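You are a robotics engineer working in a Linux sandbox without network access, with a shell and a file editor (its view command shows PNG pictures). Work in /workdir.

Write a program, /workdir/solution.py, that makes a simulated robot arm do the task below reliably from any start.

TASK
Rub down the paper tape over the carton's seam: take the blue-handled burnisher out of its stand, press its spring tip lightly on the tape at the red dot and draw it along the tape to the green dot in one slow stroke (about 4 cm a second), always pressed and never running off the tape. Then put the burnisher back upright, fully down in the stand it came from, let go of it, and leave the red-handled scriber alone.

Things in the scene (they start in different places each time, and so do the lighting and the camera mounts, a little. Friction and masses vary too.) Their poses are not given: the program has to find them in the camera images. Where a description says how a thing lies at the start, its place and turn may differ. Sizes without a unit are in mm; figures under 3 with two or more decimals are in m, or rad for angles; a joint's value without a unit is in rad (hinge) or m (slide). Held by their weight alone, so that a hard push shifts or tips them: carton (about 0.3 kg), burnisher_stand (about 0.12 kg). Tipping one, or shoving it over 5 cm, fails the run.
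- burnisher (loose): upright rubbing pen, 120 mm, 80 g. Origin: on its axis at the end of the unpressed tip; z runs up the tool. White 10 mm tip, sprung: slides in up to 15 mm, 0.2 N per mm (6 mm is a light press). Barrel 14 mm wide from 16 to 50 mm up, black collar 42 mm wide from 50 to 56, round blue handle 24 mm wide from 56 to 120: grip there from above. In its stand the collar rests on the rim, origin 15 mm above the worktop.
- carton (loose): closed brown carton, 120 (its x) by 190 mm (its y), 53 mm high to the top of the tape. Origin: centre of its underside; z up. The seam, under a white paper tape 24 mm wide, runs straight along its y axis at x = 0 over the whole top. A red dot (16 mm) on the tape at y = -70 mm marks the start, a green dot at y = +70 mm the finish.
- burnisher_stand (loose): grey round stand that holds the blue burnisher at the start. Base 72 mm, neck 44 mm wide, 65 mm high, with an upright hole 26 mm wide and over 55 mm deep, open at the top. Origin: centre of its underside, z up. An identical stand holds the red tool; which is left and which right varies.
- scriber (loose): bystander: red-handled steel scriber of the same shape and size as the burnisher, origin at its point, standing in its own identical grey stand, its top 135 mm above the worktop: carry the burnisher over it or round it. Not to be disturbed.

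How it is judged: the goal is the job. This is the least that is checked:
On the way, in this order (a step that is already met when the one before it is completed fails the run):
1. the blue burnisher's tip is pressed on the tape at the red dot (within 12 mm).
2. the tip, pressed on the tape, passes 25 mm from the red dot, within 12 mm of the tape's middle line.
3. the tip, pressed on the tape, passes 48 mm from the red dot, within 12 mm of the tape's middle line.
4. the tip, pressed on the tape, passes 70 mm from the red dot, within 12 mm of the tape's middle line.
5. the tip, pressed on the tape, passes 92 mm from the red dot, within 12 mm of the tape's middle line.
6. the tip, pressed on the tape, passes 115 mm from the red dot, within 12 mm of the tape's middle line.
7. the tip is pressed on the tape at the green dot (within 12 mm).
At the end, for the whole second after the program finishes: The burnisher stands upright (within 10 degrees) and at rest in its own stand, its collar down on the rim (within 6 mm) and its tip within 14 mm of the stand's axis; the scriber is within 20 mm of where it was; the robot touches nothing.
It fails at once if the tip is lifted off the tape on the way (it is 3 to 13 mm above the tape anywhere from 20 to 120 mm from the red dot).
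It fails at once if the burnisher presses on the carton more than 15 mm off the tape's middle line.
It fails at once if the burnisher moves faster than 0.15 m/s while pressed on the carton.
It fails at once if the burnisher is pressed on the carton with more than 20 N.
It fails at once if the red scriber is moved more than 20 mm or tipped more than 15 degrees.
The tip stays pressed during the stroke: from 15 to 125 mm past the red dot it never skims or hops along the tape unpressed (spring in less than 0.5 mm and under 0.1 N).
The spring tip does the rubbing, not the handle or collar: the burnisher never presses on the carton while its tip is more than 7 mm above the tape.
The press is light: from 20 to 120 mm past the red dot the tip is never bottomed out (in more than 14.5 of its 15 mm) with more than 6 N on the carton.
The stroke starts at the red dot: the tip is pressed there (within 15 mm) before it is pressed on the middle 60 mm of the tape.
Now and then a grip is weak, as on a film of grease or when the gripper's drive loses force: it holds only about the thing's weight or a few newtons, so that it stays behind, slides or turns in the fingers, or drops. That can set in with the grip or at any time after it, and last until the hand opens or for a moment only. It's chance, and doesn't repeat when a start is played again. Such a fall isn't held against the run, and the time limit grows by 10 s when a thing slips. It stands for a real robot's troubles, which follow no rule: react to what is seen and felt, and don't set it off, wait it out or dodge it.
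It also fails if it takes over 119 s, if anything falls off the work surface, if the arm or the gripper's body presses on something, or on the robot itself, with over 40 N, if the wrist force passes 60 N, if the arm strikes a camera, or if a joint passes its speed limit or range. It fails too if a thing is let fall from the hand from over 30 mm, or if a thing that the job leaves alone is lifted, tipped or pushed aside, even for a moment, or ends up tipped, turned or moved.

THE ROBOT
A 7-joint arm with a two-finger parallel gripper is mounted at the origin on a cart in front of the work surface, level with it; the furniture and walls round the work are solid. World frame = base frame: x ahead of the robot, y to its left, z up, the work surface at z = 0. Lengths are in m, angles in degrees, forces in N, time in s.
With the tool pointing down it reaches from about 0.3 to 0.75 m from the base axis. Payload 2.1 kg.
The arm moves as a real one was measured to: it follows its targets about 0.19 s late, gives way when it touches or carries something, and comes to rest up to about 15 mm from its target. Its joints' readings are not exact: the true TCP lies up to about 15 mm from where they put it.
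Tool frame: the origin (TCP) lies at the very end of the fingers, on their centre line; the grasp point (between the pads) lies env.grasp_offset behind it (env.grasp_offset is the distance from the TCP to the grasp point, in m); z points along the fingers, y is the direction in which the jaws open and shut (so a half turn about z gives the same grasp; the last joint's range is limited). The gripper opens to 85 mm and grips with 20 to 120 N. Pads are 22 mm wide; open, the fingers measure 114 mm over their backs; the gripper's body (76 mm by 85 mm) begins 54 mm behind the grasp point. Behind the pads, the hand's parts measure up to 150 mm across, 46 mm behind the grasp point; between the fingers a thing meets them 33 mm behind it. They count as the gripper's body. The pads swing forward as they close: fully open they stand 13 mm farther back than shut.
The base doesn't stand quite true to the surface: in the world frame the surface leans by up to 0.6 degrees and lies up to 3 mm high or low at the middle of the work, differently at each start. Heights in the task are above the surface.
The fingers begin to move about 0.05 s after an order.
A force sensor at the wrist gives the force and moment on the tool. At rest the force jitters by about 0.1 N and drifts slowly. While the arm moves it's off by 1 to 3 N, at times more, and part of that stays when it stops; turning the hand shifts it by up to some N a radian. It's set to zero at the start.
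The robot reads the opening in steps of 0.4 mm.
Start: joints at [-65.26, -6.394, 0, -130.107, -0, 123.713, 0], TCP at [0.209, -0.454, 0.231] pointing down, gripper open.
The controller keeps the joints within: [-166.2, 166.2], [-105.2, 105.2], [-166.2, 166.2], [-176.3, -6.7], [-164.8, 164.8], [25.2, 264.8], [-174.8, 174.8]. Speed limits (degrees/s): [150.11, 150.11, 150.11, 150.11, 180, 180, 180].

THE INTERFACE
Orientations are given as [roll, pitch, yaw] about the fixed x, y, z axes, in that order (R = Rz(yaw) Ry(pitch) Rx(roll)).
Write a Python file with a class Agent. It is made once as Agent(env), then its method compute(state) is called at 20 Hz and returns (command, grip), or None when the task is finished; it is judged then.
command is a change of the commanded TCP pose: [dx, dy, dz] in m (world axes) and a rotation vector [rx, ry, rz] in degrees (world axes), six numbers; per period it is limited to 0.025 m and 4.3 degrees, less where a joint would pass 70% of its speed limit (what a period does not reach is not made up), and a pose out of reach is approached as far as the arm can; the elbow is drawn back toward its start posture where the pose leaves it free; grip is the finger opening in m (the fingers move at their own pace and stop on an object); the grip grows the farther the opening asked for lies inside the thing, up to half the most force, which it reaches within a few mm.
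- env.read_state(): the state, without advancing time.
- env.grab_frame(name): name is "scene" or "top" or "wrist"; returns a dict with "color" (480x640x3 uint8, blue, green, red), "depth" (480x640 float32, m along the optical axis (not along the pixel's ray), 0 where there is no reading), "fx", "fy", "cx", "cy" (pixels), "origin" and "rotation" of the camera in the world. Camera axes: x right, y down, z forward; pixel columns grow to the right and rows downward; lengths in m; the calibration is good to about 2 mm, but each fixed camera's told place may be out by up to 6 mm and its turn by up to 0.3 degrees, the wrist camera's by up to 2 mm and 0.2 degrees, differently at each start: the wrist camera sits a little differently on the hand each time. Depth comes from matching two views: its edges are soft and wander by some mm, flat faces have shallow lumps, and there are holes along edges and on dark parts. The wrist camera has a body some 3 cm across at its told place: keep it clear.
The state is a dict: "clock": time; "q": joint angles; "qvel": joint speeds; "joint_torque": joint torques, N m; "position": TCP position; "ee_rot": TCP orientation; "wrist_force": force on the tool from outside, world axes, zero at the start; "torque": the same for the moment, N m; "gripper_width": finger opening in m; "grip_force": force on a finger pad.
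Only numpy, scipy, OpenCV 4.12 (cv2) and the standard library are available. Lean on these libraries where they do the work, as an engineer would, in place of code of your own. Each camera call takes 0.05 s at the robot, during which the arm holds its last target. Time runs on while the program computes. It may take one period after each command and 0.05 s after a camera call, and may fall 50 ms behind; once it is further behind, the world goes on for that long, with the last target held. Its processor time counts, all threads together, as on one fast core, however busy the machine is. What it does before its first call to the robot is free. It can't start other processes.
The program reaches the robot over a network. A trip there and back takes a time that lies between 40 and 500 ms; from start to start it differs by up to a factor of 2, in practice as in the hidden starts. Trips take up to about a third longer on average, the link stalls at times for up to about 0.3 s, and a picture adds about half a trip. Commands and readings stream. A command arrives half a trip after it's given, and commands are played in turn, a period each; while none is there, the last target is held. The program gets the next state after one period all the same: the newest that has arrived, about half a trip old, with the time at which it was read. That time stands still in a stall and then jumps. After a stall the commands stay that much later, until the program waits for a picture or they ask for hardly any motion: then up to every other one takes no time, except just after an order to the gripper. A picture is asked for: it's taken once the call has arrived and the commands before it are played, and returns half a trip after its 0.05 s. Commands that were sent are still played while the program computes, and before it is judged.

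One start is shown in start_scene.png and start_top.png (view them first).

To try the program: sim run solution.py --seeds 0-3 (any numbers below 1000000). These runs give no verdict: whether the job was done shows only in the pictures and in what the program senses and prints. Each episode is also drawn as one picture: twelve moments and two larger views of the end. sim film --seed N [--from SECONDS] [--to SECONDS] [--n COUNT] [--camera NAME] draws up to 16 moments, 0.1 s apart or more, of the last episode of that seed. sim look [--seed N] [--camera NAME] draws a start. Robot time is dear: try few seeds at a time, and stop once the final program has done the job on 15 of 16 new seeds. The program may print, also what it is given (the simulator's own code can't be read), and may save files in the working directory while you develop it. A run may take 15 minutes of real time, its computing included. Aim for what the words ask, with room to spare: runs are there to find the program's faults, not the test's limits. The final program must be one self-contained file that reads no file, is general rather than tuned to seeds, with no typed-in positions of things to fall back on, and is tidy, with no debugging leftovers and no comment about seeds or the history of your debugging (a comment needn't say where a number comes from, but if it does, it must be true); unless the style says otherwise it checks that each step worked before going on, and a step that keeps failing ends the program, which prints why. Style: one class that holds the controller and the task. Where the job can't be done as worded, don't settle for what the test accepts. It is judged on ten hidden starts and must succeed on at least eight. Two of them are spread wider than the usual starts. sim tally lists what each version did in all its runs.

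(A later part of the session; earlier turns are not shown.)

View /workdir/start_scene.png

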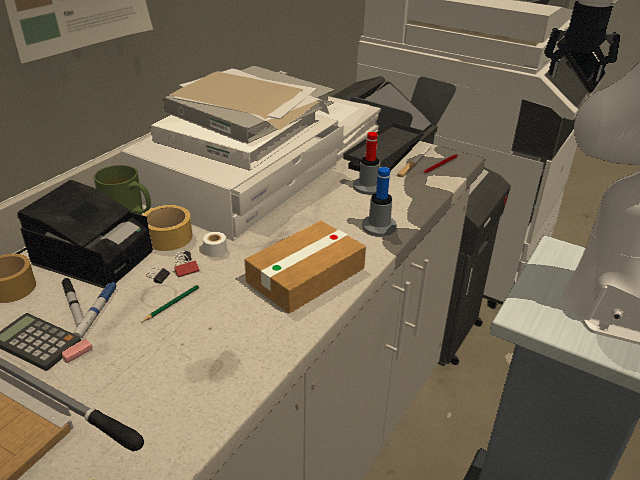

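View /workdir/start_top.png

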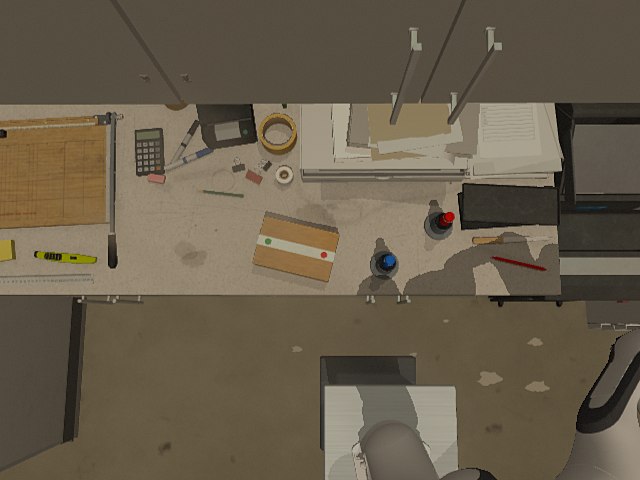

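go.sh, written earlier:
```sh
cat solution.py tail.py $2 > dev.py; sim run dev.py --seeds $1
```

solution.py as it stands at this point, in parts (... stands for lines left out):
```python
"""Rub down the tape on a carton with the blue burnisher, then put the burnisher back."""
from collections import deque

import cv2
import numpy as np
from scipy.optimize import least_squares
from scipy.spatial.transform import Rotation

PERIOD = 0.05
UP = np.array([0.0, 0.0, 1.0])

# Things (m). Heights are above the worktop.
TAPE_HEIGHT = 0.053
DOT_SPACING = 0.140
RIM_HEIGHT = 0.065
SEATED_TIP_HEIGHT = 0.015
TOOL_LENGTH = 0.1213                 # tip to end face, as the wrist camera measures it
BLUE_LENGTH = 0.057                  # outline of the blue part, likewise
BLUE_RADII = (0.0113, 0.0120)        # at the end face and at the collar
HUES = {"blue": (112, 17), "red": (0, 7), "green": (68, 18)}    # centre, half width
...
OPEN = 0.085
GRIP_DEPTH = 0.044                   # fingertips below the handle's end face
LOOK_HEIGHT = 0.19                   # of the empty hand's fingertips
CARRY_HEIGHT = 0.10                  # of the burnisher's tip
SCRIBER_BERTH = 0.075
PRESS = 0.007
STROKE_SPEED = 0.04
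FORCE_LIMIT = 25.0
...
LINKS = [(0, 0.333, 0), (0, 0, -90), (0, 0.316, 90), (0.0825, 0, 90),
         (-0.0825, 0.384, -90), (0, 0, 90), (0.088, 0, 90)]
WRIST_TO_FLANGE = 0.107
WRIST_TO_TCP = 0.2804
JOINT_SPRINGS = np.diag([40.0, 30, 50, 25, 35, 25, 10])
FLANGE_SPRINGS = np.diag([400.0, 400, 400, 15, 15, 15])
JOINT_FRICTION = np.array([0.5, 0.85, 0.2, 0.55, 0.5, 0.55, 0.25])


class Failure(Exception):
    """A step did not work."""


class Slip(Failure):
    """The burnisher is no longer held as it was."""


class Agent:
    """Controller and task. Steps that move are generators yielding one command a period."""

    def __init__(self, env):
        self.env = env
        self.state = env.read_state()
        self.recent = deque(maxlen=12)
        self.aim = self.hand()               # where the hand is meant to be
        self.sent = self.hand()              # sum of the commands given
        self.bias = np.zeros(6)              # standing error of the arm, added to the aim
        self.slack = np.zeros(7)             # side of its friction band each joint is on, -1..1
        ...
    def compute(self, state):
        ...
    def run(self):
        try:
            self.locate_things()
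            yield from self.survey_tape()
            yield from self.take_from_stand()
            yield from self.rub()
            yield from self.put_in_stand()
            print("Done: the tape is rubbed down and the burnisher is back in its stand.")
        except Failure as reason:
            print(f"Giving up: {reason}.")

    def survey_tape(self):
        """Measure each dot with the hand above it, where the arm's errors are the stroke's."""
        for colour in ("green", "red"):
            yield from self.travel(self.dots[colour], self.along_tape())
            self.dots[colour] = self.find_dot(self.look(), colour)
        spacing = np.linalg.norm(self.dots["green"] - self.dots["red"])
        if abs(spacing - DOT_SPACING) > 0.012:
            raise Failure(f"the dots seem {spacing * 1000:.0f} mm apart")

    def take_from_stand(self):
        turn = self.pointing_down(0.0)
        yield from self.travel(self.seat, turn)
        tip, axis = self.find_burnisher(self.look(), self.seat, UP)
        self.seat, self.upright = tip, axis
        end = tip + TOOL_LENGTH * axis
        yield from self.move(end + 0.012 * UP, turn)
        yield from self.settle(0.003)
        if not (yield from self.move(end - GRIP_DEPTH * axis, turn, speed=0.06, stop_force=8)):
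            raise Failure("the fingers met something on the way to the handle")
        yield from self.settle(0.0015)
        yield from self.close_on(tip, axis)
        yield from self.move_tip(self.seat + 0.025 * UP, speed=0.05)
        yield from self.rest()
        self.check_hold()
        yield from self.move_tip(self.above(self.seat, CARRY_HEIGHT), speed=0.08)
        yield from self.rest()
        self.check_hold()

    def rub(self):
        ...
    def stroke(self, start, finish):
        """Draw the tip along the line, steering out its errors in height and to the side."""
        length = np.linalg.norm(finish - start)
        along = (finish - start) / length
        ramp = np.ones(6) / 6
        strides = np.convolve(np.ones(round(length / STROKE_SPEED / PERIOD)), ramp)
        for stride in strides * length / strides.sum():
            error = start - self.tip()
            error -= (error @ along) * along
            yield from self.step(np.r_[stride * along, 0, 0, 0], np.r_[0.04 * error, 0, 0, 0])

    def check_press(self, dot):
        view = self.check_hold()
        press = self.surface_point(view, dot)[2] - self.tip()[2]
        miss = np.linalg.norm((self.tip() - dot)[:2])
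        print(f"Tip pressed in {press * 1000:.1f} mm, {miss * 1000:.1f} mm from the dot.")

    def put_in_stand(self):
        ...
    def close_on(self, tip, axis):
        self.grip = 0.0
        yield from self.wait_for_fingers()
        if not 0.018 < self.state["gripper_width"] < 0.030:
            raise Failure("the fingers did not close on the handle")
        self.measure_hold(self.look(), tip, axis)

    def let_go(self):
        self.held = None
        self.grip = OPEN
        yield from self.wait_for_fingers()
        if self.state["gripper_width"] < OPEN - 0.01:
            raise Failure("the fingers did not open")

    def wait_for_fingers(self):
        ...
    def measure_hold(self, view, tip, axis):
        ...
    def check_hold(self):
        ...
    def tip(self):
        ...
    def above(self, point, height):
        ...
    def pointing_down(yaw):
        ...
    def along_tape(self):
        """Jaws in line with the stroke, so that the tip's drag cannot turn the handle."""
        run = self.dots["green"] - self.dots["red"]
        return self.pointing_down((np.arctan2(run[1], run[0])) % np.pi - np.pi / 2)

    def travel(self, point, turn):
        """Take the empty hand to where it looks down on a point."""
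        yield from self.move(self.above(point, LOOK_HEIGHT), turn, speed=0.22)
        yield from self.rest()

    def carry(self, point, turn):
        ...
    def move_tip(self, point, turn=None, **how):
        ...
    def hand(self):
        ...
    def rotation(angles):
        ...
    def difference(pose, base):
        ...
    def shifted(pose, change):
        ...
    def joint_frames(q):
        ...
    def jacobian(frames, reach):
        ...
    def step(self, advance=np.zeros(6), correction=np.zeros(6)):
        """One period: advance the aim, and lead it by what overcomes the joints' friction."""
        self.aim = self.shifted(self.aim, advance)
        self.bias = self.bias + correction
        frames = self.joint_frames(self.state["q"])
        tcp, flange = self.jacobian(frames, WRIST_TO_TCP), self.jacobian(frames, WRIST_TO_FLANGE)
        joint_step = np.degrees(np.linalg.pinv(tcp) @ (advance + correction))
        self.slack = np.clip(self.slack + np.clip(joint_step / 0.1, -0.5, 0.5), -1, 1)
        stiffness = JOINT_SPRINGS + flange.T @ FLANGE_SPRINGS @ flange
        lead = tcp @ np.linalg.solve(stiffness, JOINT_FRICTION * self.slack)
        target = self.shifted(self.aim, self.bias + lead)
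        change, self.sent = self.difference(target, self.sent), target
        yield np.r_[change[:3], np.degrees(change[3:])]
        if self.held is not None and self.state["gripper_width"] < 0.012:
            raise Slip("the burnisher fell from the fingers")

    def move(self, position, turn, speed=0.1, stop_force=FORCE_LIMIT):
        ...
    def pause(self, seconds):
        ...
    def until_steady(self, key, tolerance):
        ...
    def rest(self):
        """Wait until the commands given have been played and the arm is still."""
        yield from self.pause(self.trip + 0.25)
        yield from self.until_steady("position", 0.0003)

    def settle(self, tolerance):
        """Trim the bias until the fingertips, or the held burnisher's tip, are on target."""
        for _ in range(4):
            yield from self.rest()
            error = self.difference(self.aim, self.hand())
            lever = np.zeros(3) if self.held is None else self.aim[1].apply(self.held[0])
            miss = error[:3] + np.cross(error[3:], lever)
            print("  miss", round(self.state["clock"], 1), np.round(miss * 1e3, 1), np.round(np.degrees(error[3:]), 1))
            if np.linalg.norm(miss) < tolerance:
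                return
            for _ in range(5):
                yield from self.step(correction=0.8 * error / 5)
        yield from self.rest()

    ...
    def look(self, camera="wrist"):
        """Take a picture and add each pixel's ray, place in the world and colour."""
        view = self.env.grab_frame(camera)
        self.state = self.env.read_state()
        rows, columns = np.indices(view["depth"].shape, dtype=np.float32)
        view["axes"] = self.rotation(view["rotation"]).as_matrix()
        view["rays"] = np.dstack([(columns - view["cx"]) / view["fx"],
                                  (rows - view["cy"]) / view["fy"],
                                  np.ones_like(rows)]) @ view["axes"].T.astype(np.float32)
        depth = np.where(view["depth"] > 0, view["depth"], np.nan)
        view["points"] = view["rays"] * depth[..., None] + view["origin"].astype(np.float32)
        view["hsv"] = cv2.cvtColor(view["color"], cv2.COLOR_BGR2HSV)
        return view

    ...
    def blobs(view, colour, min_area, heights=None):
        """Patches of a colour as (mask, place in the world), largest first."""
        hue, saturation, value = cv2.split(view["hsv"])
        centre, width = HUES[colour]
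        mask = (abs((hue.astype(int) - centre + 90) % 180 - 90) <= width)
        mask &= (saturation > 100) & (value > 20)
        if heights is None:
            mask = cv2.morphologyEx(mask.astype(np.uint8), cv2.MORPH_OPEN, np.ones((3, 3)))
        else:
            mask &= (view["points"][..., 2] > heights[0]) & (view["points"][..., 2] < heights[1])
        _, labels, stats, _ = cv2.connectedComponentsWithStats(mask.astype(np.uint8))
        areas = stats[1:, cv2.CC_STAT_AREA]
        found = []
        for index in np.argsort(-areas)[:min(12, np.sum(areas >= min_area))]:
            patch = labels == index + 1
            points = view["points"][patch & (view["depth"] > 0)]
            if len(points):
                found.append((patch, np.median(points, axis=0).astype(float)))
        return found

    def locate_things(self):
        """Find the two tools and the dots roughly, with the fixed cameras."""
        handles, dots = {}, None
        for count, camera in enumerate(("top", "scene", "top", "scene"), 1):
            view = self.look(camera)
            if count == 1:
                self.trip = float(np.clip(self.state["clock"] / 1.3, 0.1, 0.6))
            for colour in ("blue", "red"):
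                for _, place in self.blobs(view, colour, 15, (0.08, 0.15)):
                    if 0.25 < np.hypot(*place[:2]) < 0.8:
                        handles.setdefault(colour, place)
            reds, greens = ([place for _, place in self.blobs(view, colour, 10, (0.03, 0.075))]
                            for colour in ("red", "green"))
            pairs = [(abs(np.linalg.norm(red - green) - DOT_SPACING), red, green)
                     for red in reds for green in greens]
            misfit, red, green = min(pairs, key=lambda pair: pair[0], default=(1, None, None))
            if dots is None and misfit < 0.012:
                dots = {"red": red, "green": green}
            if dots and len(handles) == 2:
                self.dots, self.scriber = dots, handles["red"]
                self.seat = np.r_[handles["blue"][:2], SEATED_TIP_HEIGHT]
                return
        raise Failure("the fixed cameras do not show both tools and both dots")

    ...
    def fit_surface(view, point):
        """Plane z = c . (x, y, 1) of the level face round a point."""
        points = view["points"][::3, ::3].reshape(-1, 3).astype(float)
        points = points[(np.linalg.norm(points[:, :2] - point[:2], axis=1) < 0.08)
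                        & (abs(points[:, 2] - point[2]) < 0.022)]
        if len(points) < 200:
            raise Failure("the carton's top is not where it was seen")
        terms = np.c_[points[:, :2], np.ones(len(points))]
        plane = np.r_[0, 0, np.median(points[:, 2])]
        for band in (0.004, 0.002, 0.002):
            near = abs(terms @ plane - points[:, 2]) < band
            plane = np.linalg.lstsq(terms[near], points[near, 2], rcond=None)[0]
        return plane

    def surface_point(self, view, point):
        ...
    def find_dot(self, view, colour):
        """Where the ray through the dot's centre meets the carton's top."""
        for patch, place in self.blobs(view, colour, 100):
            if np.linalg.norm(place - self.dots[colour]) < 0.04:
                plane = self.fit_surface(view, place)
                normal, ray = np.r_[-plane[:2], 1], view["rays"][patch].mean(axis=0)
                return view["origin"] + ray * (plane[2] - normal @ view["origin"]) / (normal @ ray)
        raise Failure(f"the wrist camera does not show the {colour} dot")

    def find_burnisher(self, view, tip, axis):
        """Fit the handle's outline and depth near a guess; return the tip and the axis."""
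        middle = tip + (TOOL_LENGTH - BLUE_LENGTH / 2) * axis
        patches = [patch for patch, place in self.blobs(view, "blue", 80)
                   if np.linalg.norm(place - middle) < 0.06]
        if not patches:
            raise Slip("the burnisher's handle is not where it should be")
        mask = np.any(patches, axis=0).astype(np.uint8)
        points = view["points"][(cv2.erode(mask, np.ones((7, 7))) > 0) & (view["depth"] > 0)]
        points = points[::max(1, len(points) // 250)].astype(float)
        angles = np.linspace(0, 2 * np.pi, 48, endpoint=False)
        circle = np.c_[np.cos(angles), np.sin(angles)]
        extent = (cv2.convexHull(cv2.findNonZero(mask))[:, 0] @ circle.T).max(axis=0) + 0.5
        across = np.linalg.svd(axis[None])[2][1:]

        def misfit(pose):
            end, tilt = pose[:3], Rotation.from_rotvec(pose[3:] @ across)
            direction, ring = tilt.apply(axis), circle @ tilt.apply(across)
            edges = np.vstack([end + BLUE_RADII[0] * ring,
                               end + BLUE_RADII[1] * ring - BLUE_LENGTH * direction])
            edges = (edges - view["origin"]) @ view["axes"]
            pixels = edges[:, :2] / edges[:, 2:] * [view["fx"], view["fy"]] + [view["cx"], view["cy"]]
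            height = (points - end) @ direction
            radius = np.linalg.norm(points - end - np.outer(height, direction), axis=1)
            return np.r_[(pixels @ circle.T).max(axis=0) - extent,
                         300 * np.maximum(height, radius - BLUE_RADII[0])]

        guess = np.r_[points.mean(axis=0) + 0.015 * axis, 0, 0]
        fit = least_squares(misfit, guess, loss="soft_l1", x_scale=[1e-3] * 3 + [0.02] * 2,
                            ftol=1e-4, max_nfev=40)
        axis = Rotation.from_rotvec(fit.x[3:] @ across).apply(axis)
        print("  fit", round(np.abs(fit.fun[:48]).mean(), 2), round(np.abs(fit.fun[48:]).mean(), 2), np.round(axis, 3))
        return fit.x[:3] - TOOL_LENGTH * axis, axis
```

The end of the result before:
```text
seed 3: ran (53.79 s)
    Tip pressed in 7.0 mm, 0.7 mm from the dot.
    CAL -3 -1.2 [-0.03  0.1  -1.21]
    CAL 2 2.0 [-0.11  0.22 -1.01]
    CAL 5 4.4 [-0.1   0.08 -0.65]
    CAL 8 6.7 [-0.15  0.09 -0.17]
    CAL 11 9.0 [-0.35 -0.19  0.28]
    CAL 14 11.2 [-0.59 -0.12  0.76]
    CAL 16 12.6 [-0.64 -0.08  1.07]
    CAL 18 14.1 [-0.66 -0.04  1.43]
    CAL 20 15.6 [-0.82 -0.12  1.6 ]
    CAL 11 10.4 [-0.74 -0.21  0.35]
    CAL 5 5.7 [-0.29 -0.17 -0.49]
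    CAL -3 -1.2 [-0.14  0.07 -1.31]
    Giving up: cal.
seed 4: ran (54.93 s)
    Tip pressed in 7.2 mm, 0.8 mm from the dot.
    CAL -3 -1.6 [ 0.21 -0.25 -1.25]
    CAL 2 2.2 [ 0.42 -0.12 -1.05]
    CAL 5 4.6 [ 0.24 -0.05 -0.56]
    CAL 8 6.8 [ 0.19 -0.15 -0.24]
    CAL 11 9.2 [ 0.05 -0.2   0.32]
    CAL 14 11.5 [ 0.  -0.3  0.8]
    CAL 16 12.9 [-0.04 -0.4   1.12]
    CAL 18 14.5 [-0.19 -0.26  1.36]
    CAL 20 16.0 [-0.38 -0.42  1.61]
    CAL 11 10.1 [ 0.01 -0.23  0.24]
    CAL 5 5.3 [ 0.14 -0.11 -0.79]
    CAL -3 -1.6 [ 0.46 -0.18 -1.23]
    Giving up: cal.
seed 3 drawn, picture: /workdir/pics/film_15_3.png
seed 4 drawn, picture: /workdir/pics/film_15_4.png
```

```bash
cd /workdir; cat > solution.py <<'E'
"""Rub down the tape on a carton with the blue burnisher, then put the burnisher back.

The fixed cameras find things roughly. Everything that needs millimetres is measured with the
wrist camera from close by, so that the errors of the joint readings cancel. The press is set by
the tip's measured depth below the tape: it is too light for the force sensor to steer by.
"""
from collections import deque

import cv2
import numpy as np
from scipy.optimize import least_squares
from scipy.spatial import cKDTree
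from scipy.spatial.transform import Rotation

PERIOD = 0.05
UP = np.array([0.0, 0.0, 1.0])
STILL = np.zeros(6)

# Things (m). Heights are above the worktop.
DOT_SPACING = 0.140
RIM_HEIGHT = 0.065
RIM_RADIUS = 0.0175                  # middle of the rim
SEATED_TIP_HEIGHT = 0.015
TOOL_LENGTH = 0.120
BLUE_LENGTH = 0.057                  # outline of the handle's blue part in the wrist camera
BLUE_RADII = (0.0113, 0.0120)        # at the end face and towards the collar
HUES = {"blue": (112, 17), "red": (0, 7), "green": (68, 18)}    # centre, half width

# How the job is done (m, m/s, N).
OPEN = 0.085
NARROW = 0.046                       # opening for a handle that lies among other things
GRIP_DEPTH = 0.044                   # fingertips below the handle's end face
LOOK_HEIGHT = 0.19                   # of the empty hand's fingertips
CARRY_HEIGHT = 0.095                 # of the burnisher's tip
SWING_HEIGHT = 0.20                  # of the fingertips while a fallen burnisher is turned upright
SCRIBER_BERTH = 0.085
AMPLE_ROOM = 0.025
PRESS = 0.0065
STROKE_SPEED = 0.04
FORCE_LIMIT = 20.0
WEAK_GRIP = 20.0
ATTEMPTS = 5

# Arm model: modified Denavit-Hartenberg table, joint ranges, springs and joint friction.
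LINK_A = np.array([0, 0, 0, 0.0825, -0.0825, 0, 0.088])
LINK_D = np.array([0.333, 0, 0.316, 0, 0.384, 0, 0])
LINK_TWISTS = Rotation.from_euler("x", [[0], [-90], [90], [90], [-90], [90], [90]], degrees=True)
WRIST_TO_FLANGE = 0.107
WRIST_TO_TCP = 0.2804
JOINT_MIN = np.array([-166.2, -105.2, -166.2, -176.3, -164.8, 25.2, -174.8])
JOINT_MAX = np.array([166.2, 105.2, 166.2, -6.7, 164.8, 264.8, 174.8])
JOINT_SPRINGS = np.diag([40.0, 30, 50, 25, 35, 25, 10])
FLANGE_SPRINGS = np.diag([400.0, 400, 400, 15, 15, 15])
JOINT_FRICTION = np.array([0.5, 0.85, 0.2, 0.55, 0.5, 0.55, 0.25])
# Balls (x, y, z, radius in the hand's frame) round the knuckles, camera, gripper and wrist.
HAND_BALLS = np.array([[0, 0.04, -0.065, 0.025], [0, -0.04, -0.065, 0.025],
                       [-0.086, -0.009, -0.141, 0.025], [0, 0, -0.11, 0.045],
                       [0, 0, -0.16, 0.045], [0, 0, -0.21, 0.05], [0, 0, -0.26, 0.055],
                       [0, 0, -0.31, 0.05]])


class Failure(Exception):
    """A step did not work."""


class Agent:
    """Controller and task. Steps that move are generators yielding one command a period.

    A pose is (position, Rotation). The burnisher is (tip, axis), the axis running up the tool.
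    """

    def __init__(self, env):
        self.env = env
        self.state = env.read_state()
        self.recent = deque(maxlen=12)
        self.aim = self.hand()           # where the hand is meant to be
        self.sent = self.hand()          # sum of the commands given
        self.bias = np.zeros(6)          # makes up for the arm's standing error
        self.slack = np.zeros(7)         # side of its friction band each joint is on, -1..1
        self.grip = OPEN
        self.trip = 0.5                  # network round trip, s
        self.held = None                 # the burnisher in the hand's frame
        self.dots = None                 # centres of the two dots
        self.scriber = None
        self.seat = None                 # place of the burnisher's tip when it is in its stand
        self.upright = UP                # and its axis there
        self.overview = None             # first picture from the top camera
        self.obstacles = None
        self.surveyed = False
        self.rubbed = False
        self.steps = self.run()

    def compute(self, state):
        self.state = state
        self.recent.append(state)
        command = next(self.steps, None)
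        return None if command is None else (command, self.grip)

    # ------------------------------------------------------------------ task

    def run(self):
        for attempt in range(ATTEMPTS):
            try:
                if self.seat is None:
                    self.locate_things()
                elif attempt:
                    yield from self.recover()
                if not self.rubbed:
                    if not self.surveyed:
                        yield from self.survey_tape()
                    yield from self.take_from_stand(first=attempt == 0)
                    yield from self.rub()
                    yield from self.lift_off()
                    yield from self.put_in_stand()
                print("Done: the tape is rubbed down and the burnisher is back in its stand.")
                return
            except Failure as reason:
                print(f"At {self.state['clock']:.1f} s: {reason}.")
        print(f"Giving up after {ATTEMPTS} attempts, for the reasons above.")

    def survey_tape(self):
        """Measure each dot with the hand above it, where the arm's errors are the stroke's."""
        for colour in ("green", "red"):
            yield from self.travel(self.dots[colour], self.along_tape())
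            self.dots[colour] = self.find_dot(self.look(), colour)
        spacing = np.linalg.norm(self.dots["green"] - self.dots["red"])
        if abs(spacing - DOT_SPACING) > 0.012:
            raise Failure(f"the dots seem {spacing * 1000:.0f} mm apart")
        self.surveyed = True

    def take_from_stand(self, first):
        turn = self.pointing_down(0.0)
        yield from self.travel(self.seat, turn)
        tip, axis = self.find_burnisher(self.look(), self.seat, UP)
        if first:
            self.seat, self.upright = tip, axis
        end = tip + TOOL_LENGTH * axis
        yield from self.move(end + 0.010 * UP, turn, speed=0.05)
        yield from self.settle(0.004)
        if not (yield from self.try_move(end - GRIP_DEPTH * axis, turn, 0.05, stop_force=8)):
            raise Failure("the fingers met something on the way to the handle")
        yield from self.settle(0.002)
        yield from self.close_on(tip, axis)
        yield from self.move(*self.pose_for(self.seat + 0.020 * UP), speed=0.04)
        yield from self.rest()
        if self.has_slipped(self.look()):
            raise Failure("the burnisher slips in the fingers")
        yield from self.move(*self.pose_for(self.above(self.seat, CARRY_HEIGHT)), speed=0.07)
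        if self.state["grip_force"] < WEAK_GRIP:
            raise Failure("the grip is weak")

    def rub(self):
        start, finish = self.dots["red"], self.dots["green"]
        yield from self.carry(start, self.along_tape())
        yield from self.move(*self.pose_for(start + 0.007 * UP), speed=0.04)
        yield from self.settle(0.003)
        view = self.look()
        self.measure_hold(view)
        shift = self.surface_point(view, start) - start
        start, finish = start + shift, finish + shift
        for _ in range(3):
            if not (yield from self.try_move(*self.pose_for(start - PRESS * UP), 0.02, 6)):
                raise Failure("the press at the red dot is too hard")
            yield from self.settle(0.0015)
            if self.is_pressed_at(start, 0.002, 0.004):
                break
        else:
            raise Failure("the tip does not stay pressed on the red dot")
        yield from self.stroke(start - PRESS * UP, finish - PRESS * UP)
        yield from self.settle(0.004)
        if not self.is_pressed_at(finish, 0.0055, 0.010):
            raise Failure("the stroke did not end pressed on the green dot")
        self.rubbed = True

    def stroke(self, start, finish):
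        """Draw the tip along the line, steering out its errors in height and to the side."""
        length = np.linalg.norm(finish - start)
        along = (finish - start) / length
        strides = np.convolve(np.ones(round(length / STROKE_SPEED / PERIOD)), np.ones(6))
        for stride in strides * length / strides.sum():
            error = start - self.tool()[0]
            error -= (error @ along) * along
            yield from self.step(np.r_[stride * along, 0, 0, 0], np.r_[0.04 * error, 0, 0, 0])

    def is_pressed_at(self, dot, depth_tolerance, tolerance):
        view = self.look()
        self.measure_hold(view)
        offset = self.surface_point(view, dot) - self.tool()[0]
        press, miss = offset[2], np.linalg.norm(offset[:2])
        print(f"Tip pressed in {press * 1000:.1f} mm, {miss * 1000:.1f} mm from the dot.")
        return abs(press - PRESS) < depth_tolerance and miss < tolerance

    def lift_off(self):
        """Lift the tip off the tape; if the grip is weak, renew it while the tape bears the tip."""
        spot = np.r_[self.tool()[0][:2], self.dots["green"][2]]
        low = self.aim
        for opening in (0.032, 0.040, None):
            if self.state["grip_force"] >= WEAK_GRIP:
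                yield from self.move(*self.pose_for(spot + 0.005 * UP), speed=0.03)
                yield from self.rest()
                if not self.has_slipped(self.look()):
                    break
                yield from self.try_move(*low, 0.03, stop_force=4)
            if opening:
                print("The grip is weak: renewing it.")
                yield from self.regrip(opening)
        yield from self.move(*self.pose_for(self.above(spot, CARRY_HEIGHT)), speed=0.06)

    def put_in_stand(self, turn=None):
        """Lower the held burnisher into its stand, let go, back off and check how it stands."""
        if np.linalg.norm((self.tool()[0] - self.seat)[:2]) > 0.010:
            yield from self.carry(self.seat, self.pointing_down(0.0) if turn is None else turn)
        if self.height_of(self.pose_tip()) > RIM_HEIGHT:
            mouth = self.above(self.seat, RIM_HEIGHT + 0.010)
            yield from self.move(*self.pose_for(mouth), speed=0.03)
            yield from self.settle(0.002)
            if self.has_slipped(self.look()) and self.height_of(self.tool()[0]) > RIM_HEIGHT:
                yield from self.move(*self.pose_for(mouth), speed=0.03)
                yield from self.settle(0.002)
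        if (yield from self.try_move(*self.pose_for(self.seat + 0.005 * UP), 0.035, stop_force=6)):
            yield from self.settle(0.003)
            yield from self.try_move(*self.pose_for(self.seat - 0.002 * UP), 0.015, stop_force=4)
        yield from self.rest()
        self.measure_hold(self.look())
        if self.tool()[0][2] - self.seat[2] > 0.005:
            yield from self.remeasure_stand()
            raise Failure("the burnisher did not go fully down into its stand")
        yield from self.let_go()
        yield from self.back_off()
        if not self.is_seated(*self.find_burnisher(self.look(), self.seat, UP)):
            raise Failure("the burnisher does not stand properly in its stand")

    def remeasure_stand(self):
        """Draw the burnisher out and aside, so that the camera sees the whole rim."""
        clear = self.above(self.seat, CARRY_HEIGHT)
        aside = self.aim[1].apply([1, 0, 0]) * [1, 1, 0]
        yield from self.move(*self.pose_for(clear), speed=0.05)
        yield from self.move(*self.pose_for(clear + 0.025 * aside), speed=0.05)
        yield from self.rest()
        self.seat = self.find_seat(self.look())

    def is_seated(self, tip, axis):
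        offset = tip - self.seat
        return abs(offset[2]) < 0.006 and np.hypot(*offset[:2]) < 0.014 and axis[2] > 0.985

    # ------------------------------------------------------------------ recovery

    def recover(self):
        """Get the burnisher back into its stand, wherever it is, and the hand empty above it."""
        yield from self.rest()
        if self.grip == 0.0 and self.held is not None and self.state["gripper_width"] > 0.018:
            self.measure_hold(self.look())
            if np.linalg.norm((self.tool()[0] - self.seat)[:2]) > 0.010:
                lifted = self.above(self.tool()[0], CARRY_HEIGHT)
                yield from self.move(*self.pose_for(lifted), speed=0.05)
            yield from self.put_in_stand(self.aim[1])
            return
        yield from self.let_go(NARROW)
        yield from self.back_off()
        tip, axis = yield from self.search()
        if self.is_seated(tip, axis):
            return
        self.surveyed = False
        yield from self.stand_up(tip, axis)

    def search(self):
        """Find the loose burnisher and measure it from above, once it lies still."""
        turn = self.pointing_down(0.0)
        place = self.spot_handle(self.look())
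        if place is None:
            yield from self.travel(self.aim[0] * 0.33 / np.hypot(*self.aim[0][:2]), turn)
            place = self.spot_handle(self.look("top"))
        if place is None:
            place = self.spot_handle(self.look("scene"))
        last = None
        for _ in range(6):
            if place is None:
                break
            if np.linalg.norm((place - self.aim[0])[:2]) > 0.05:
                yield from self.travel(place * min(1, 0.55 / place[0]), turn)
            view = self.look()
            tip, axis = self.find_burnisher(view, *self.guess_burnisher(view, place))
            if self.is_seated(tip, axis) or last is not None and np.linalg.norm(tip - last) < 0.003:
                return tip, axis
            last, place = tip, self.handle_middle(tip, axis)
        raise Failure("the burnisher is not to be found lying still")

    def stand_up(self, tip, axis):
        """Pick up the fallen burnisher with a leaning hand and put it in its stand."""
        grasp, placing = self.plan_stand_up(tip, axis)
        position, turn = grasp
        self.grip = NARROW
        yield from self.move(self.above(position, SWING_HEIGHT), turn, speed=0.15)
        yield from self.move(position + 0.045 * UP, turn, speed=0.09)
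        yield from self.settle(0.003)
        if not (yield from self.try_move(position, turn, 0.04, stop_force=8)):
            raise Failure("the fingers met something beside the fallen burnisher")
        yield from self.settle(0.002)
        yield from self.close_on(tip, axis)
        yield from self.move(self.above(position, SWING_HEIGHT), turn, speed=0.11)
        yield from self.move(*self.pose_for(self.above(self.seat, SWING_HEIGHT - 0.05), placing),
                             speed=0.15)
        yield from self.put_in_stand(placing)

    def plan_stand_up(self, tip, axis):
        """Choose the grasp, and the hand's turn at the stand, that leave the arm most room."""
        level = axis * [1, 1, 0] / max(np.hypot(*axis[:2]), 1e-6)
        best = (0.0, None, None)
        for lean in np.radians([40, 25, 10, -5]):
            approach = -np.cos(lean) * UP - np.sin(lean) * level
            position = tip + (TOOL_LENGTH - 0.026) * axis
            position = position + approach * (0.012 - 0.011 * abs(np.sin(lean))) / np.cos(lean)
            over = self.above(position, SWING_HEIGHT)
            for jaws in (np.cross(UP, level), np.cross(level, UP)):
                turn = Rotation.from_matrix(np.c_[np.cross(jaws, approach), jaws, approach])
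                room, _ = self.rehearse(self.state["q"], [self.aim, (over, turn), (position, turn)])
                if room <= best[0]:
                    continue
                _, q = self.rehearse(self.state["q"], [self.aim, (over, turn)])
                held = turn.inv().apply([tip - position, axis])
                erect = Rotation.align_vectors([self.upright], [axis])[0] * turn
                for swing in np.radians(sorted(range(-150, 181, 30), key=abs)):
                    placing = Rotation.from_rotvec(swing * self.upright) * erect
                    path = [(self.above(self.seat, height) - placing.apply(held[0]), placing)
                            for height in (SWING_HEIGHT - 0.05, SEATED_TIP_HEIGHT)]
                    both = min(room, self.rehearse(q, [(over, turn)] + path)[0])
                    if both > best[0]:
                        best = (both, (position, turn), placing)
                    if both >= room:
                        break
            if best[0] > 0.6 * AMPLE_ROOM:
                break
        if best[1] is None:
            raise Failure("there is no room to pick up the fallen burnisher")
        return best[1:]

    # ------------------------------------------------------------------ holding

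    def close_on(self, tip, axis):
        self.grip = 0.0
        yield from self.wait_for_fingers()
        if not 0.018 < self.state["gripper_width"] < 0.030:
            raise Failure("the fingers did not close on the handle")
        self.measure_hold(self.look(), (tip, axis))

    def regrip(self, opening):
        """Open and close again before the burnisher, standing on its tip, can topple."""
        tool, self.held = self.tool(), None
        self.grip = opening
        yield from self.pause((opening - 0.024) / 0.1 + PERIOD)
        yield from self.close_on(*tool)

    def let_go(self, opening=OPEN):
        self.held = None
        self.grip = opening
        yield from self.wait_for_fingers()
        if self.state["gripper_width"] < opening - 0.008:
            raise Failure("the fingers did not open")

    def wait_for_fingers(self):
        yield from self.pause(self.trip + 0.35)
        yield from self.until_steady("gripper_width", 0.0005)

    def measure_hold(self, view, guess=None):
        tip, axis = self.find_burnisher(view, *(guess or self.tool()))
        position, turn = self.hand()
        self.held = turn.inv().apply([tip - position, axis])
        handle = self.held[0] + np.linspace(0.060, TOOL_LENGTH, 13)[:, None] * self.held[1]
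        if np.linalg.norm(handle + [0, 0, 0.012], axis=1).min() > 0.016:
            self.held = None
            raise Failure("the handle is not between the pads")

    def has_slipped(self, view):
        """Measure the hold anew, and tell whether it has changed or gone weak."""
        before = self.held[0]
        self.measure_hold(view)
        return np.linalg.norm(self.held[0] - before) > 0.004 or self.state["grip_force"] < WEAK_GRIP

    def tool(self):
        position, turn = self.hand()
        return position + turn.apply(self.held[0]), turn.apply(self.held[1])

    def pose_tip(self):
        """Where the held burnisher's tip is meant to be."""
        return self.aim[0] + self.aim[1].apply(self.held[0])

    def pose_for(self, tip, turn=None):
        """The hand's pose, near a given turn, that holds the burnisher upright at a point."""
        turn = self.aim[1] if turn is None else turn
        turn = Rotation.align_vectors([self.upright], [turn.apply(self.held[1])])[0] * turn
        return tip - turn.apply(self.held[0]), turn

    # ------------------------------------------------------------------ paths

    def height_of(self, point):
        return point[2] - self.seat[2] + SEATED_TIP_HEIGHT

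    def above(self, point, height):
        return point + (height - self.height_of(point)) * UP

    @staticmethod
    def pointing_down(yaw):
        return Rotation.from_euler("xyz", [np.pi, 0, yaw])

    def along_tape(self):
        """Jaws in line with the stroke, so that the tip's drag cannot turn the handle."""
        run = self.dots["green"] - self.dots["red"]
        return self.pointing_down(np.arctan2(run[1], run[0]) % np.pi - np.pi / 2)

    def travel(self, point, turn):
        """Take the empty hand to where it looks down on a point."""
        self.grip = OPEN
        yield from self.move(self.above(point, LOOK_HEIGHT), turn, speed=0.22)
        yield from self.rest()

    def back_off(self):
        """Raise the open hand clear of the tools."""
        yield from self.move(self.above(self.aim[0], LOOK_HEIGHT), self.aim[1], speed=0.09)
        if self.aim[1].apply(UP)[2] > -0.95:
            yield from self.travel(self.aim[0], self.pointing_down(0.0))
        else:
            yield from self.rest()

    def carry(self, point, turn):
        """Carry the burnisher, upright and low, to above a point, going round the scriber."""
        here, goal, scriber = (self.above(place, CARRY_HEIGHT)
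                               for place in (self.pose_tip(), point, self.scriber))
        distance = np.linalg.norm(goal - here)
        along = (goal - here) / max(distance, 1e-6)
        side = np.cross(UP, along)
        offset = (scriber - here) @ side
        path = [self.pose_for(goal, turn)]
        if 0 < (scriber - here) @ along < distance and abs(offset) < SCRIBER_BERTH - 0.01:
            berth = np.copysign(SCRIBER_BERTH, offset) * side
            detours = [[self.pose_for(corner)] + path for corner in (scriber - berth, scriber + berth)]
            path = max(detours, key=lambda way: self.rehearse(self.state["q"], [self.aim] + way)[0])
        for pose in path:
            yield from self.move(*pose, speed=0.12)

    def rehearse(self, q, path):
        """Follow poses with the arm model; return the least room on the way and the last joints."""
        room = AMPLE_ROOM
        for begin, end in zip(path, path[1:]):
            change = self.difference(end, begin)
            count = int(max(np.linalg.norm(change[:3]) / 0.04, np.linalg.norm(change[3:]) / 0.2)) + 1
            for share in np.arange(1, count + 1) / count:
                pose = self.shifted(begin, share * change)
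                q, frames, error = self.solve_joints(q, pose)
                if error > 0.02 or np.any(q < JOINT_MIN + 8) or np.any(q > JOINT_MAX - 8):
                    return -1.0, q
                elbow, wrist = frames[3, :3, 3], frames[5, :3, 3]
                hand = pose[0] + pose[1].apply(HAND_BALLS[:, :3])
                centres = np.vstack([hand, np.linspace(wrist, elbow, 4)])
                radii = np.r_[HAND_BALLS[:, 3], [0.075] * 4]
                gaps = np.minimum(self.obstacles.query(centres, distance_upper_bound=0.11)[0],
                                  centres[:, 2]) - radii
                from_base = np.hypot(*centres[:-3, :2].T) - radii[:-3] - 0.13
                room = min(room, gaps.min(), from_base.min())
        return room, q

    def solve_joints(self, q, pose):
        """Joints near q for a pose, the elbow drawn upright; with their frames and the error."""
        for pull in (0.3, 0.0, 0.0):
            frames = self.joint_frames(q)
            reached = (frames[6, :3, 3] + WRIST_TO_TCP * frames[6, :3, 2],
                       Rotation.from_matrix(frames[6, :3, :3]))
            error, jacobian = self.difference(pose, reached), self.jacobian(frames, WRIST_TO_TCP)
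            elbow = np.radians([0, 0, -pull * q[2], 0, 0, 0, 0])
            q = q + np.degrees(elbow + np.linalg.pinv(jacobian, 0.02) @ (error - jacobian @ elbow))
        return q, frames, np.linalg.norm(error)

    # ------------------------------------------------------------------ arm control

    def hand(self):
        return self.state["position"].copy(), self.rotation(self.state["ee_rot"])

    @staticmethod
    def rotation(angles):
        return Rotation.from_euler("xyz", angles, degrees=True)

    @staticmethod
    def difference(pose, base):
        return np.r_[pose[0] - base[0], (pose[1] * base[1].inv()).as_rotvec()]

    @staticmethod
    def shifted(pose, change):
        return pose[0] + change[:3], Rotation.from_rotvec(change[3:]) * pose[1]

    @staticmethod
    def joint_frames(q):
        frames = np.tile(np.eye(4), (7, 1, 1))
        turns = Rotation.from_rotvec(np.outer(np.radians(q), UP))
        frames[:, :3, :3] = (LINK_TWISTS * turns).as_matrix()
        frames[:, :3, 3] = np.outer(LINK_A, [1, 0, 0]) + LINK_D[:, None] * frames[:, :3, 2]
        for joint in range(1, 7):
            frames[joint] = frames[joint - 1] @ frames[joint]
        return frames

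    @staticmethod
    def jacobian(frames, reach):
        axes, origins = frames[:, :3, 2], frames[:, :3, 3]
        return np.vstack([np.cross(axes, origins[-1] + reach * axes[-1] - origins).T, axes.T])

    def step(self, advance=STILL, correction=STILL):
        """One period: advance the aim, and lead it by what overcomes the joints' friction."""
        self.aim = self.shifted(self.aim, advance)
        self.bias = self.bias + correction
        frames = self.joint_frames(self.state["q"])
        tcp, flange = self.jacobian(frames, WRIST_TO_TCP), self.jacobian(frames, WRIST_TO_FLANGE)
        joint_step = np.degrees(np.linalg.pinv(tcp) @ (advance + correction))
        self.slack = np.clip(self.slack + np.clip(joint_step / 0.1, -0.5, 0.5), -1, 1)
        stiffness = JOINT_SPRINGS + flange.T @ FLANGE_SPRINGS @ flange
        lead = tcp @ np.linalg.solve(stiffness, JOINT_FRICTION * self.slack)
        target = self.shifted(self.aim, self.bias + lead)
        change, self.sent = self.difference(target, self.sent), target
        yield np.r_[change[:3], np.degrees(change[3:])]
        if self.held is not None and self.state["gripper_width"] < 0.012:
            self.held = None
            raise Failure("the burnisher fell from the fingers")

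    def try_move(self, position, turn, speed, stop_force):
        """Move smoothly in a line. Return False if a force on the hand cut the move short."""
        change = self.difference((position, turn), self.aim)
        seconds = max(np.linalg.norm(change[:3]) / speed, np.linalg.norm(change[3:]) / 0.6, 0.3)
        progress = (1 - np.cos(np.linspace(0, np.pi, round(seconds / PERIOD) + 1))) / 2
        force = self.state["wrist_force"]
        for share in np.diff(progress):
            yield from self.step(share * change)
            if np.linalg.norm(self.state["wrist_force"] - force) > stop_force:
                yield from self.give_way()
                return False
        return True

    def move(self, position, turn, speed):
        if not (yield from self.try_move(position, turn, speed, FORCE_LIMIT)):
            raise Failure("the hand ran into something")

    def give_way(self):
        """Draw the aim back to where the hand was stopped."""
        change = self.difference(self.hand(), self.aim)
        for _ in range(6):
            yield from self.step(change / 6)

    def pause(self, seconds):
        for _ in range(round(seconds / PERIOD)):
            yield from self.step()

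    def until_steady(self, key, tolerance):
        for _ in range(40):
            older = [past for past in self.recent if past["clock"] < self.state["clock"] - 0.14]
            if older and np.linalg.norm(older[-1][key] - self.state[key]) < tolerance:
                return
            yield from self.step()

    def rest(self):
        """Wait until the commands given have been played and the arm is still."""
        yield from self.pause(self.trip + 0.25)
        yield from self.until_steady("position", 0.0003)

    def settle(self, tolerance):
        """Trim the bias until the fingertips, or the held burnisher's tip, are on target."""
        force = self.state["wrist_force"]
        yield from self.rest()
        for _ in range(3):
            error = self.difference(self.aim, self.hand())
            lever = np.zeros(3) if self.held is None else self.aim[1].apply(self.held[0])
            if np.linalg.norm(error[:3] + np.cross(error[3:], lever)) < tolerance:
                return
            if np.linalg.norm(self.state["wrist_force"] - force) > 4:
                return
            for _ in range(6):
                yield from self.step(correction=0.75 * error / 6)
            yield from self.rest()

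    # ------------------------------------------------------------------ vision

    def look(self, camera="wrist"):
        """Take a picture and add each pixel's ray, place in the world and colour."""
        view = self.env.grab_frame(camera)
        self.state = self.env.read_state()
        rows, columns = np.indices(view["depth"].shape, dtype=np.float32)
        view["axes"] = self.rotation(view["rotation"]).as_matrix()
        view["rays"] = np.dstack([(columns - view["cx"]) / view["fx"],
                                  (rows - view["cy"]) / view["fy"],
                                  np.ones_like(rows)]) @ view["axes"].T.astype(np.float32)
        depth = np.where(view["depth"] > 0, view["depth"], np.nan)
        view["points"] = view["rays"] * depth[..., None] + view["origin"].astype(np.float32)
        view["hsv"] = cv2.cvtColor(view["color"], cv2.COLOR_BGR2HSV)
        return view

    @staticmethod
    def blobs(view, colour, min_area, heights=None):
        """Patches of a colour as (mask, place in the world), largest first."""
        hue, saturation, value = cv2.split(view["hsv"])
        centre, width = HUES[colour]
        mask = abs((hue.astype(int) - centre + 90) % 180 - 90) <= width
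        mask &= (saturation > 100) & (value > 20)
        if heights is None:
            mask = cv2.morphologyEx(mask.astype(np.uint8), cv2.MORPH_OPEN, np.ones((3, 3)))
        else:
            mask &= (view["points"][..., 2] > heights[0]) & (view["points"][..., 2] < heights[1])
        _, labels, stats, _ = cv2.connectedComponentsWithStats(mask.astype(np.uint8))
        areas = stats[1:, cv2.CC_STAT_AREA]
        found = []
        for index in np.argsort(-areas)[:min(12, np.sum(areas >= min_area))]:
            patch = labels == index + 1
            points = view["points"][patch & (view["depth"] > 0)]
            if len(points):
                found.append((patch, np.median(points, axis=0).astype(float)))
        return found

    def locate_things(self):
        """Find the two tools, the dots and the obstacles roughly, with the fixed cameras."""
        began = self.state["clock"]
        self.overview = self.look("top")
        self.trip = float(np.clip((self.state["clock"] - began) / 1.3, 0.1, 0.6))
        views = [self.overview, self.look("scene")]

        def places(colour, heights):
            return [place for view in views for _, place in self.blobs(view, colour, 10, heights)
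                    if 0.25 < np.hypot(*place[:2]) < 0.8]

        burnishers, scribers = places("blue", (0.08, 0.15)), places("red", (0.08, 0.15))
        reds, greens = places("red", (0.03, 0.075)), places("green", (0.03, 0.075))
        pairs = [{"red": red, "green": green} for red in reds for green in greens
                 if abs(np.linalg.norm(red - green) - DOT_SPACING) < 0.008]
        if not (burnishers and scribers and pairs):
            raise Failure("the fixed cameras do not show both tools and both dots")
        self.dots, self.scriber = pairs[0], scribers[0]
        self.seat = np.r_[burnishers[0][:2], SEATED_TIP_HEIGHT]
        self.obstacles = self.map_obstacles(views)

    def map_obstacles(self, views):
        """Occupied 15 mm cells above the worktop, without the arm and the burnisher."""
        points = np.vstack([view["points"].reshape(-1, 3) for view in views])
        points = points[(points[:, 2] > 0.02) & (points[:, 0] > 0.35) & (abs(points).max(1) < 1.0)]
        burnisher = np.linalg.norm(points[:, :2] - self.seat[:2], axis=1) < 0.045
        cells = np.round(points[~(burnisher & (points[:, 2] < 0.16))] / 0.015).astype(int)
        _, first, counts = np.unique(cells @ [1, 256, 65536], return_index=True, return_counts=True)
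        return cKDTree(cells[first[counts >= 8]] * 0.015)

    @staticmethod
    def fit_surface(view, point):
        """Plane z = c . (x, y, 1) of the level face round a point."""
        points = view["points"][::3, ::3].reshape(-1, 3).astype(float)
        points = points[(np.linalg.norm(points[:, :2] - point[:2], axis=1) < 0.08)
                        & (abs(points[:, 2] - point[2]) < 0.022)]
        if len(points) < 200:
            raise Failure("the carton's top is not where it was seen")
        terms = np.c_[points[:, :2], np.ones(len(points))]
        plane = np.r_[0, 0, np.median(points[:, 2])]
        for band in (0.004, 0.002, 0.002):
            near = abs(terms @ plane - points[:, 2]) < band
            plane = np.linalg.lstsq(terms[near], points[near, 2], rcond=None)[0]
        return plane

    def surface_point(self, view, point):
        return np.r_[point[:2], self.fit_surface(view, point) @ np.r_[point[:2], 1]]

    def find_dot(self, view, colour):
        """Where the ray through the dot's centre meets the carton's top."""
        for patch, place in self.blobs(view, colour, 100):
            offset = place - self.dots[colour]
            if np.hypot(*offset[:2]) < 0.045 and abs(offset[2]) < 0.025:
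                plane = self.fit_surface(view, place)
                normal, ray = np.r_[-plane[:2], 1], view["rays"][patch].mean(axis=0)
                return view["origin"] + ray * (plane[2] - normal @ view["origin"]) / (normal @ ray)
        raise Failure(f"the wrist camera does not show the {colour} dot")

    def find_seat(self, view):
        """Centre of the empty stand, from a ring fitted to its rim."""
        rim = self.above(self.seat, RIM_HEIGHT)
        points = view["points"].reshape(-1, 3)
        points = points[(abs(points[:, 2] - rim[2]) < 0.005)
                        & (np.linalg.norm(points[:, :2] - rim[:2], axis=1) < 0.05), :2]
        if len(points) < 200:
            raise Failure("the wrist camera does not show the stand's rim")
        fit = least_squares(lambda centre: np.linalg.norm(points - centre, axis=1) - RIM_RADIUS,
                            np.median(points, axis=0), loss="cauchy", f_scale=0.004, gtol=1e-10)
        return np.r_[fit.x, self.seat[2]]

    @staticmethod
    def handle_middle(tip, axis):
        return tip + (TOOL_LENGTH - BLUE_LENGTH / 2) * axis

    def spot_handle(self, view):
        """Place of the largest blue patch that is not part of the surroundings, if any."""
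        clutter = [place for _, place in self.blobs(self.overview, "blue", 10, (-0.02, 0.06))
                   if np.linalg.norm((place - self.seat)[:2]) > 0.05]
        for _, place in self.blobs(view, "blue", 25):
            if -0.02 < place[2] < 0.16 and all(np.linalg.norm(place - other) > 0.04 for other in clutter):
                return place
        return None

    def guess_burnisher(self, view, place):
        """Rough tip and axis: a pale ring parts the blue into a long piece and a short end."""
        pieces = [piece for _, piece in self.blobs(view, "blue", 60)
                  if np.linalg.norm(piece - place) < 0.07]
        if not pieces:
            raise Failure("the wrist camera does not show the loose burnisher")
        if self.height_of(pieces[0]) > 0.095 or len(pieces) == 1:
            axis = UP
        else:
            axis = (pieces[1] - pieces[0]) / np.linalg.norm(pieces[1] - pieces[0])
        return pieces[0] - self.handle_middle(0, axis), axis

    def find_burnisher(self, view, tip, axis):
        """Fit the handle's outline and depth near a guess; return the tip and the axis."""
        patches = [patch for patch, place in self.blobs(view, "blue", 60)
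                   if np.linalg.norm(place - self.handle_middle(tip, axis)) < 0.07]
        mask = np.any(patches + [np.zeros(view["depth"].shape, bool)], axis=0).astype(np.uint8)
        points = view["points"][(cv2.erode(mask, np.ones((7, 7))) > 0) & (view["depth"] > 0)]
        if len(points) < 50:
            raise Failure("the burnisher's handle is not where it should be")
        points = points[::max(1, len(points) // 250)].astype(float)
        angles = np.linspace(0, 2 * np.pi, 48, endpoint=False)
        circle = np.c_[np.cos(angles), np.sin(angles)]
        extent = (cv2.convexHull(cv2.findNonZero(mask))[:, 0] @ circle.T).max(axis=0) + 0.5
        across = np.linalg.svd(axis[None])[2][1:]
        focal, centre = np.array([view["fx"], view["fy"]]), np.array([view["cx"], view["cy"]])

        def misfit(pose):
            end, tilt = pose[:3], Rotation.from_rotvec(pose[3:] @ across)
            direction, ring = tilt.apply(axis), circle @ tilt.apply(across)
            edges = np.vstack([end + BLUE_RADII[0] * ring,
                               end + BLUE_RADII[1] * ring - BLUE_LENGTH * direction])
            edges = (edges - view["origin"]) @ view["axes"]
            pixels = edges[:, :2] / edges[:, 2:] * focal + centre
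            height = (points - end) @ direction
            radius = np.linalg.norm(points - end - np.outer(height, direction), axis=1)
            return np.r_[(pixels @ circle.T).max(axis=0) - extent,
                         300 * np.maximum(height, radius - BLUE_RADII[0])]

        away = points.mean(axis=0) - view["origin"]
        end = points.mean(axis=0) + 0.02 * axis + 0.008 * away / np.linalg.norm(away)
        fit = least_squares(misfit, np.r_[end, 0, 0], loss="soft_l1", ftol=1e-4, max_nfev=40,
                            x_scale=[1e-3] * 3 + [0.02] * 2)
        if np.abs(fit.fun[:len(circle)]).mean() > 3:
            raise Failure("the blue patch does not look like the burnisher's handle")
        axis = Rotation.from_rotvec(fit.x[3:] @ across).apply(axis)
        return fit.x[:3] - TOOL_LENGTH * axis, axis
E
cat >> tail.py <<'E'
    def find_burnisher(s,v,t,a):
        o=super().find_burnisher(v,t,a)
        if globals().get('VERB'): print('  tool',round(s.state['clock'],1),np.round(o[0]*1e3,1),np.round(o[1],3),'gf',round(s.state['grip_force']))
        return o
    def plan_stand_up(s,t,a):
        t0=_tm.process_time(); o=super().plan_stand_up(t,a); print('  plan',round(_tm.process_time()-t0,2),np.round(o[0][1].apply(UP),2),np.round(o[1].apply(UP),2),np.round(o[1].apply([1,0,0]),2)); return o
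E
cat > inj.py <<'E'
VERB=1
_c=Agent.compute
def compute(s,st):
    o=_c(s,st)
    if o is None: return o
    n=s._log[-1][0]
    if not hasattr(s,'_k'): s._k=0; s._n=0
    if WHERE in n and 'carry' in n and s._k==0:
        s._n+=1
        if s._n>=WHEN: s._k=1
    if 0<s._k<8: s._k+=1; return o[0],.036
    return o
Agent.compute=compute
E
(cat inj.py; echo "WHERE='rub';WHEN=16") > i1.py; sh go.sh 0-2 i1.py
```

```text
seed 0: ran (38.38 s, 0.42 s of it while the program computed)
  peaks (forces smoothed over 0.04 s; joint_speed as a share of its limit): {'wrist_N': 2.54, 'joint_speed': 0.37}
  printed:
    ID 1851040463
      tool 12.1 [ 519.8 -161.9   22.5] [-0.014  0.017  1.   ] gf 0
      tool 18.2 [ 518.7 -159.2   22.1] [-0.008  0.004  1.   ] gf 59
      tool 19.9 [ 521.7 -159.9   42.2] [-0.022  0.012  1.   ] gf 59
    At 22.4 s: the burnisher fell from the fingers.
      tool 26.7 [503.5 -41.3  35.2] [-0.195  0.972 -0.133] gf 0
      tool 27.2 [503.3 -41.2  35.7] [-0.193  0.972 -0.136] gf 0
    At 27.2 s: there is no room to pick up the fallen burnisher.
      tool 30.1 [503.4 -41.2  34.8] [-0.194  0.973 -0.127] gf 0
      tool 30.6 [503.4 -41.2  34.9] [-0.195  0.973 -0.128] gf 0
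    At 30.6 s: there is no room to pick up the fallen burnisher.
      tool 33.3 [503.3 -41.1  35. ] [-0.194  0.972 -0.129] gf 0
      tool 33.7 [503.2 -41.   35.2] [-0.192  0.972 -0.134] gf 0
    At 33.7 s: there is no room to pick up the fallen burnisher.
      tool 36.4 [503.  -41.1  35.5] [-0.189  0.973 -0.134] gf 0
      tool 36.9 [503.2 -41.1  35.1] [-0.192  0.973 -0.13 ] gf 0
    At 36.9 s: there is no room to pick up the fallen burnisher.
    Giving up after 5 attempts, for the reasons above.
seed 1: stopped at 117.87 s: the program stopped with an error, or used up its computing time (117.87 s, 0.16 s of it while the program computed)
  peaks (forces smoothed over 0.04 s; joint_speed as a share of its limit): {'wrist_N': 14.76, 'joint_speed': 0.37}
  printed:
    Traceback (most recent call last):
      File "/workdir/dev.py", line 765, in compute
        o=_c(s,st)
      File "/workdir/dev.py", line 754, in compute
        if o is None: _pk.dump((s._log,s._fr,{k:getattr(s,k,None) for k in('dots','seat','scriber','trip')}),open('/workdir/d/r%d.pkl'%s._id,'wb'))
                      ~~~~~~~~^^^^^^^^^^^^^^^^^^^^^^^^^^^^^^^^^^^^^^^^^^^^^^^^^^^^^^^^^^^^^^^^^^^^^^^^^^^^^^^^^^^^^^^^^^^^^^^^^^^^^^^^^^^^^^^^^^^^^
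    OSError: [Errno 27] File too large
    ID 1851040458
      tool 11.6 [483.6 104.   21. ] [-0.021  0.013  1.   ] gf 0
      tool 17.4 [480.7 102.2  20.4] [-0.01   0.005  1.   ] gf 59
      tool 19.2 [485.2 105.7  41. ] [-0.028  0.004  1.   ] gf 59
    At 21.8 s: the burnisher fell from the fingers.
      tool 27.5 [681.6 444.3  35.2] [-0.416 -0.9   -0.13 ] gf 0
      tool 28.9 [682.4 444.3  34.3] [-0.421 -0.899 -0.122] gf 0
      plan 0.29 [ 0.18  0.38 -0.91] [ 0.06 -0.95 -0.3 ] [ 0.    0.3  -0.96]
      tool 41.3 [678.6 443.6  36.2] [-0.377 -0.912 -0.161] gf 59
      tool 51.5 [483.9 104.3  82.3] [-0.02   0.015  1.   ] gf 59
      tool 54.6 [485.9 102.7  56.5] [-0.02   0.028  0.999] gf 59
    At 57.0 s: the wrist camera does not show the stand's rim.
      tool 58.0 [486.5 111.1  99.7] [-0.026  0.006  1.   ] gf 59
      tool 59.9 [484.9 104.4  81.5] [-0.021  0.02   1.   ] gf 59
      tool 63.2 [484.9 105.4  51.6] [-0.021  0.01   1.   ] gf 59
    At 65.7 s: the wrist camera does not show the stand's rim.
      tool 66.6 [486.4 110.8  99.6] [-0.025  0.006  1.   ] gf 59
      tool 68.6 [485.4 103.7  81.8] [-0.022  0.02   1.   ] gf 59
      tool 72.6 [484.6 104.5  21.6] [-0.02   0.014  1.   ] gf 59
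      tool 79.1 [483.1  97.1  20.6] [-0.021  0.014  1.   ] gf 0
      tool 86.2 [483.2  96.5  20.8] [-0.02   0.017  1.   ] gf 0
      tool 90.9 [479.9  98.1  20.4] [-0.009  0.006  1.   ] gf 59
      tool 92.7 [485.3 105.5  41.5] [-0.023  0.018  1.   ] gf 59
      tool 96.7 [557.4 213.2  63.2] [-0.015  0.021  1.   ] gf 59
      tool 98.4 [557.3 212.1  51.8] [-0.016  0.026  1.   ] gf 59
    Tip pressed in 5.8 mm, 0.5 mm from the dot.
      tool 103.4 [511.2 343.3  51.7] [-0.026  0.023  0.999] gf 59
    Tip pressed in 6.5 mm, 2.7 mm from the dot.
      tool 105.1 [512.5 343.3  59.9] [-0.023  0.022  0.999] gf 59
      tool 110.7 [484.7 102.4  81. ] [-0.024  0.021  1.   ] gf 59
      tool 114.4 [483.2 102.3  20.6] [-0.019  0.02   1.   ] gf 59
      tool 117.7 [486.7 100.   21. ] [-0.027  0.013  1.   ] gf 0
    Done: the tape is rubbed down and the burnisher is back in its stand.
seed 2: ran (48.98 s, 0.12 s of it while the program computed)
  peaks (forces smoothed over 0.04 s; joint_speed as a share of its limit): {'wrist_N': 2.32, 'joint_speed': 0.47}
  printed:
    ID 1851060699
      tool 13.4 [535.3  -8.7  18. ] [-0.018  0.005  1.   ] gf 0
      tool 20.2 [533.3  -7.4  18. ] [-0.013 -0.001  1.   ] gf 59
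      tool 22.2 [536.7  -7.2  37.3] [-0.023 -0.001  1.   ] gf 59
    At 24.8 s: the burnisher fell from the fingers.
    At 32.0 s: the burnisher is not to be found lying still.
    At 37.1 s: the burnisher is not to be found lying still.
    At 42.2 s: the burnisher is not to be found lying still.
    At 47.4 s: the burnisher is not to be found lying still.
    Giving up after 5 attempts, for the reasons above.
seed 0 drawn, picture: /workdir/pics/film_18_0.png
seed 1 drawn, picture: /workdir/pics/film_18_1.png
seed 2 drawn, picture: /workdir/pics/film_18_2.png
3 run
```

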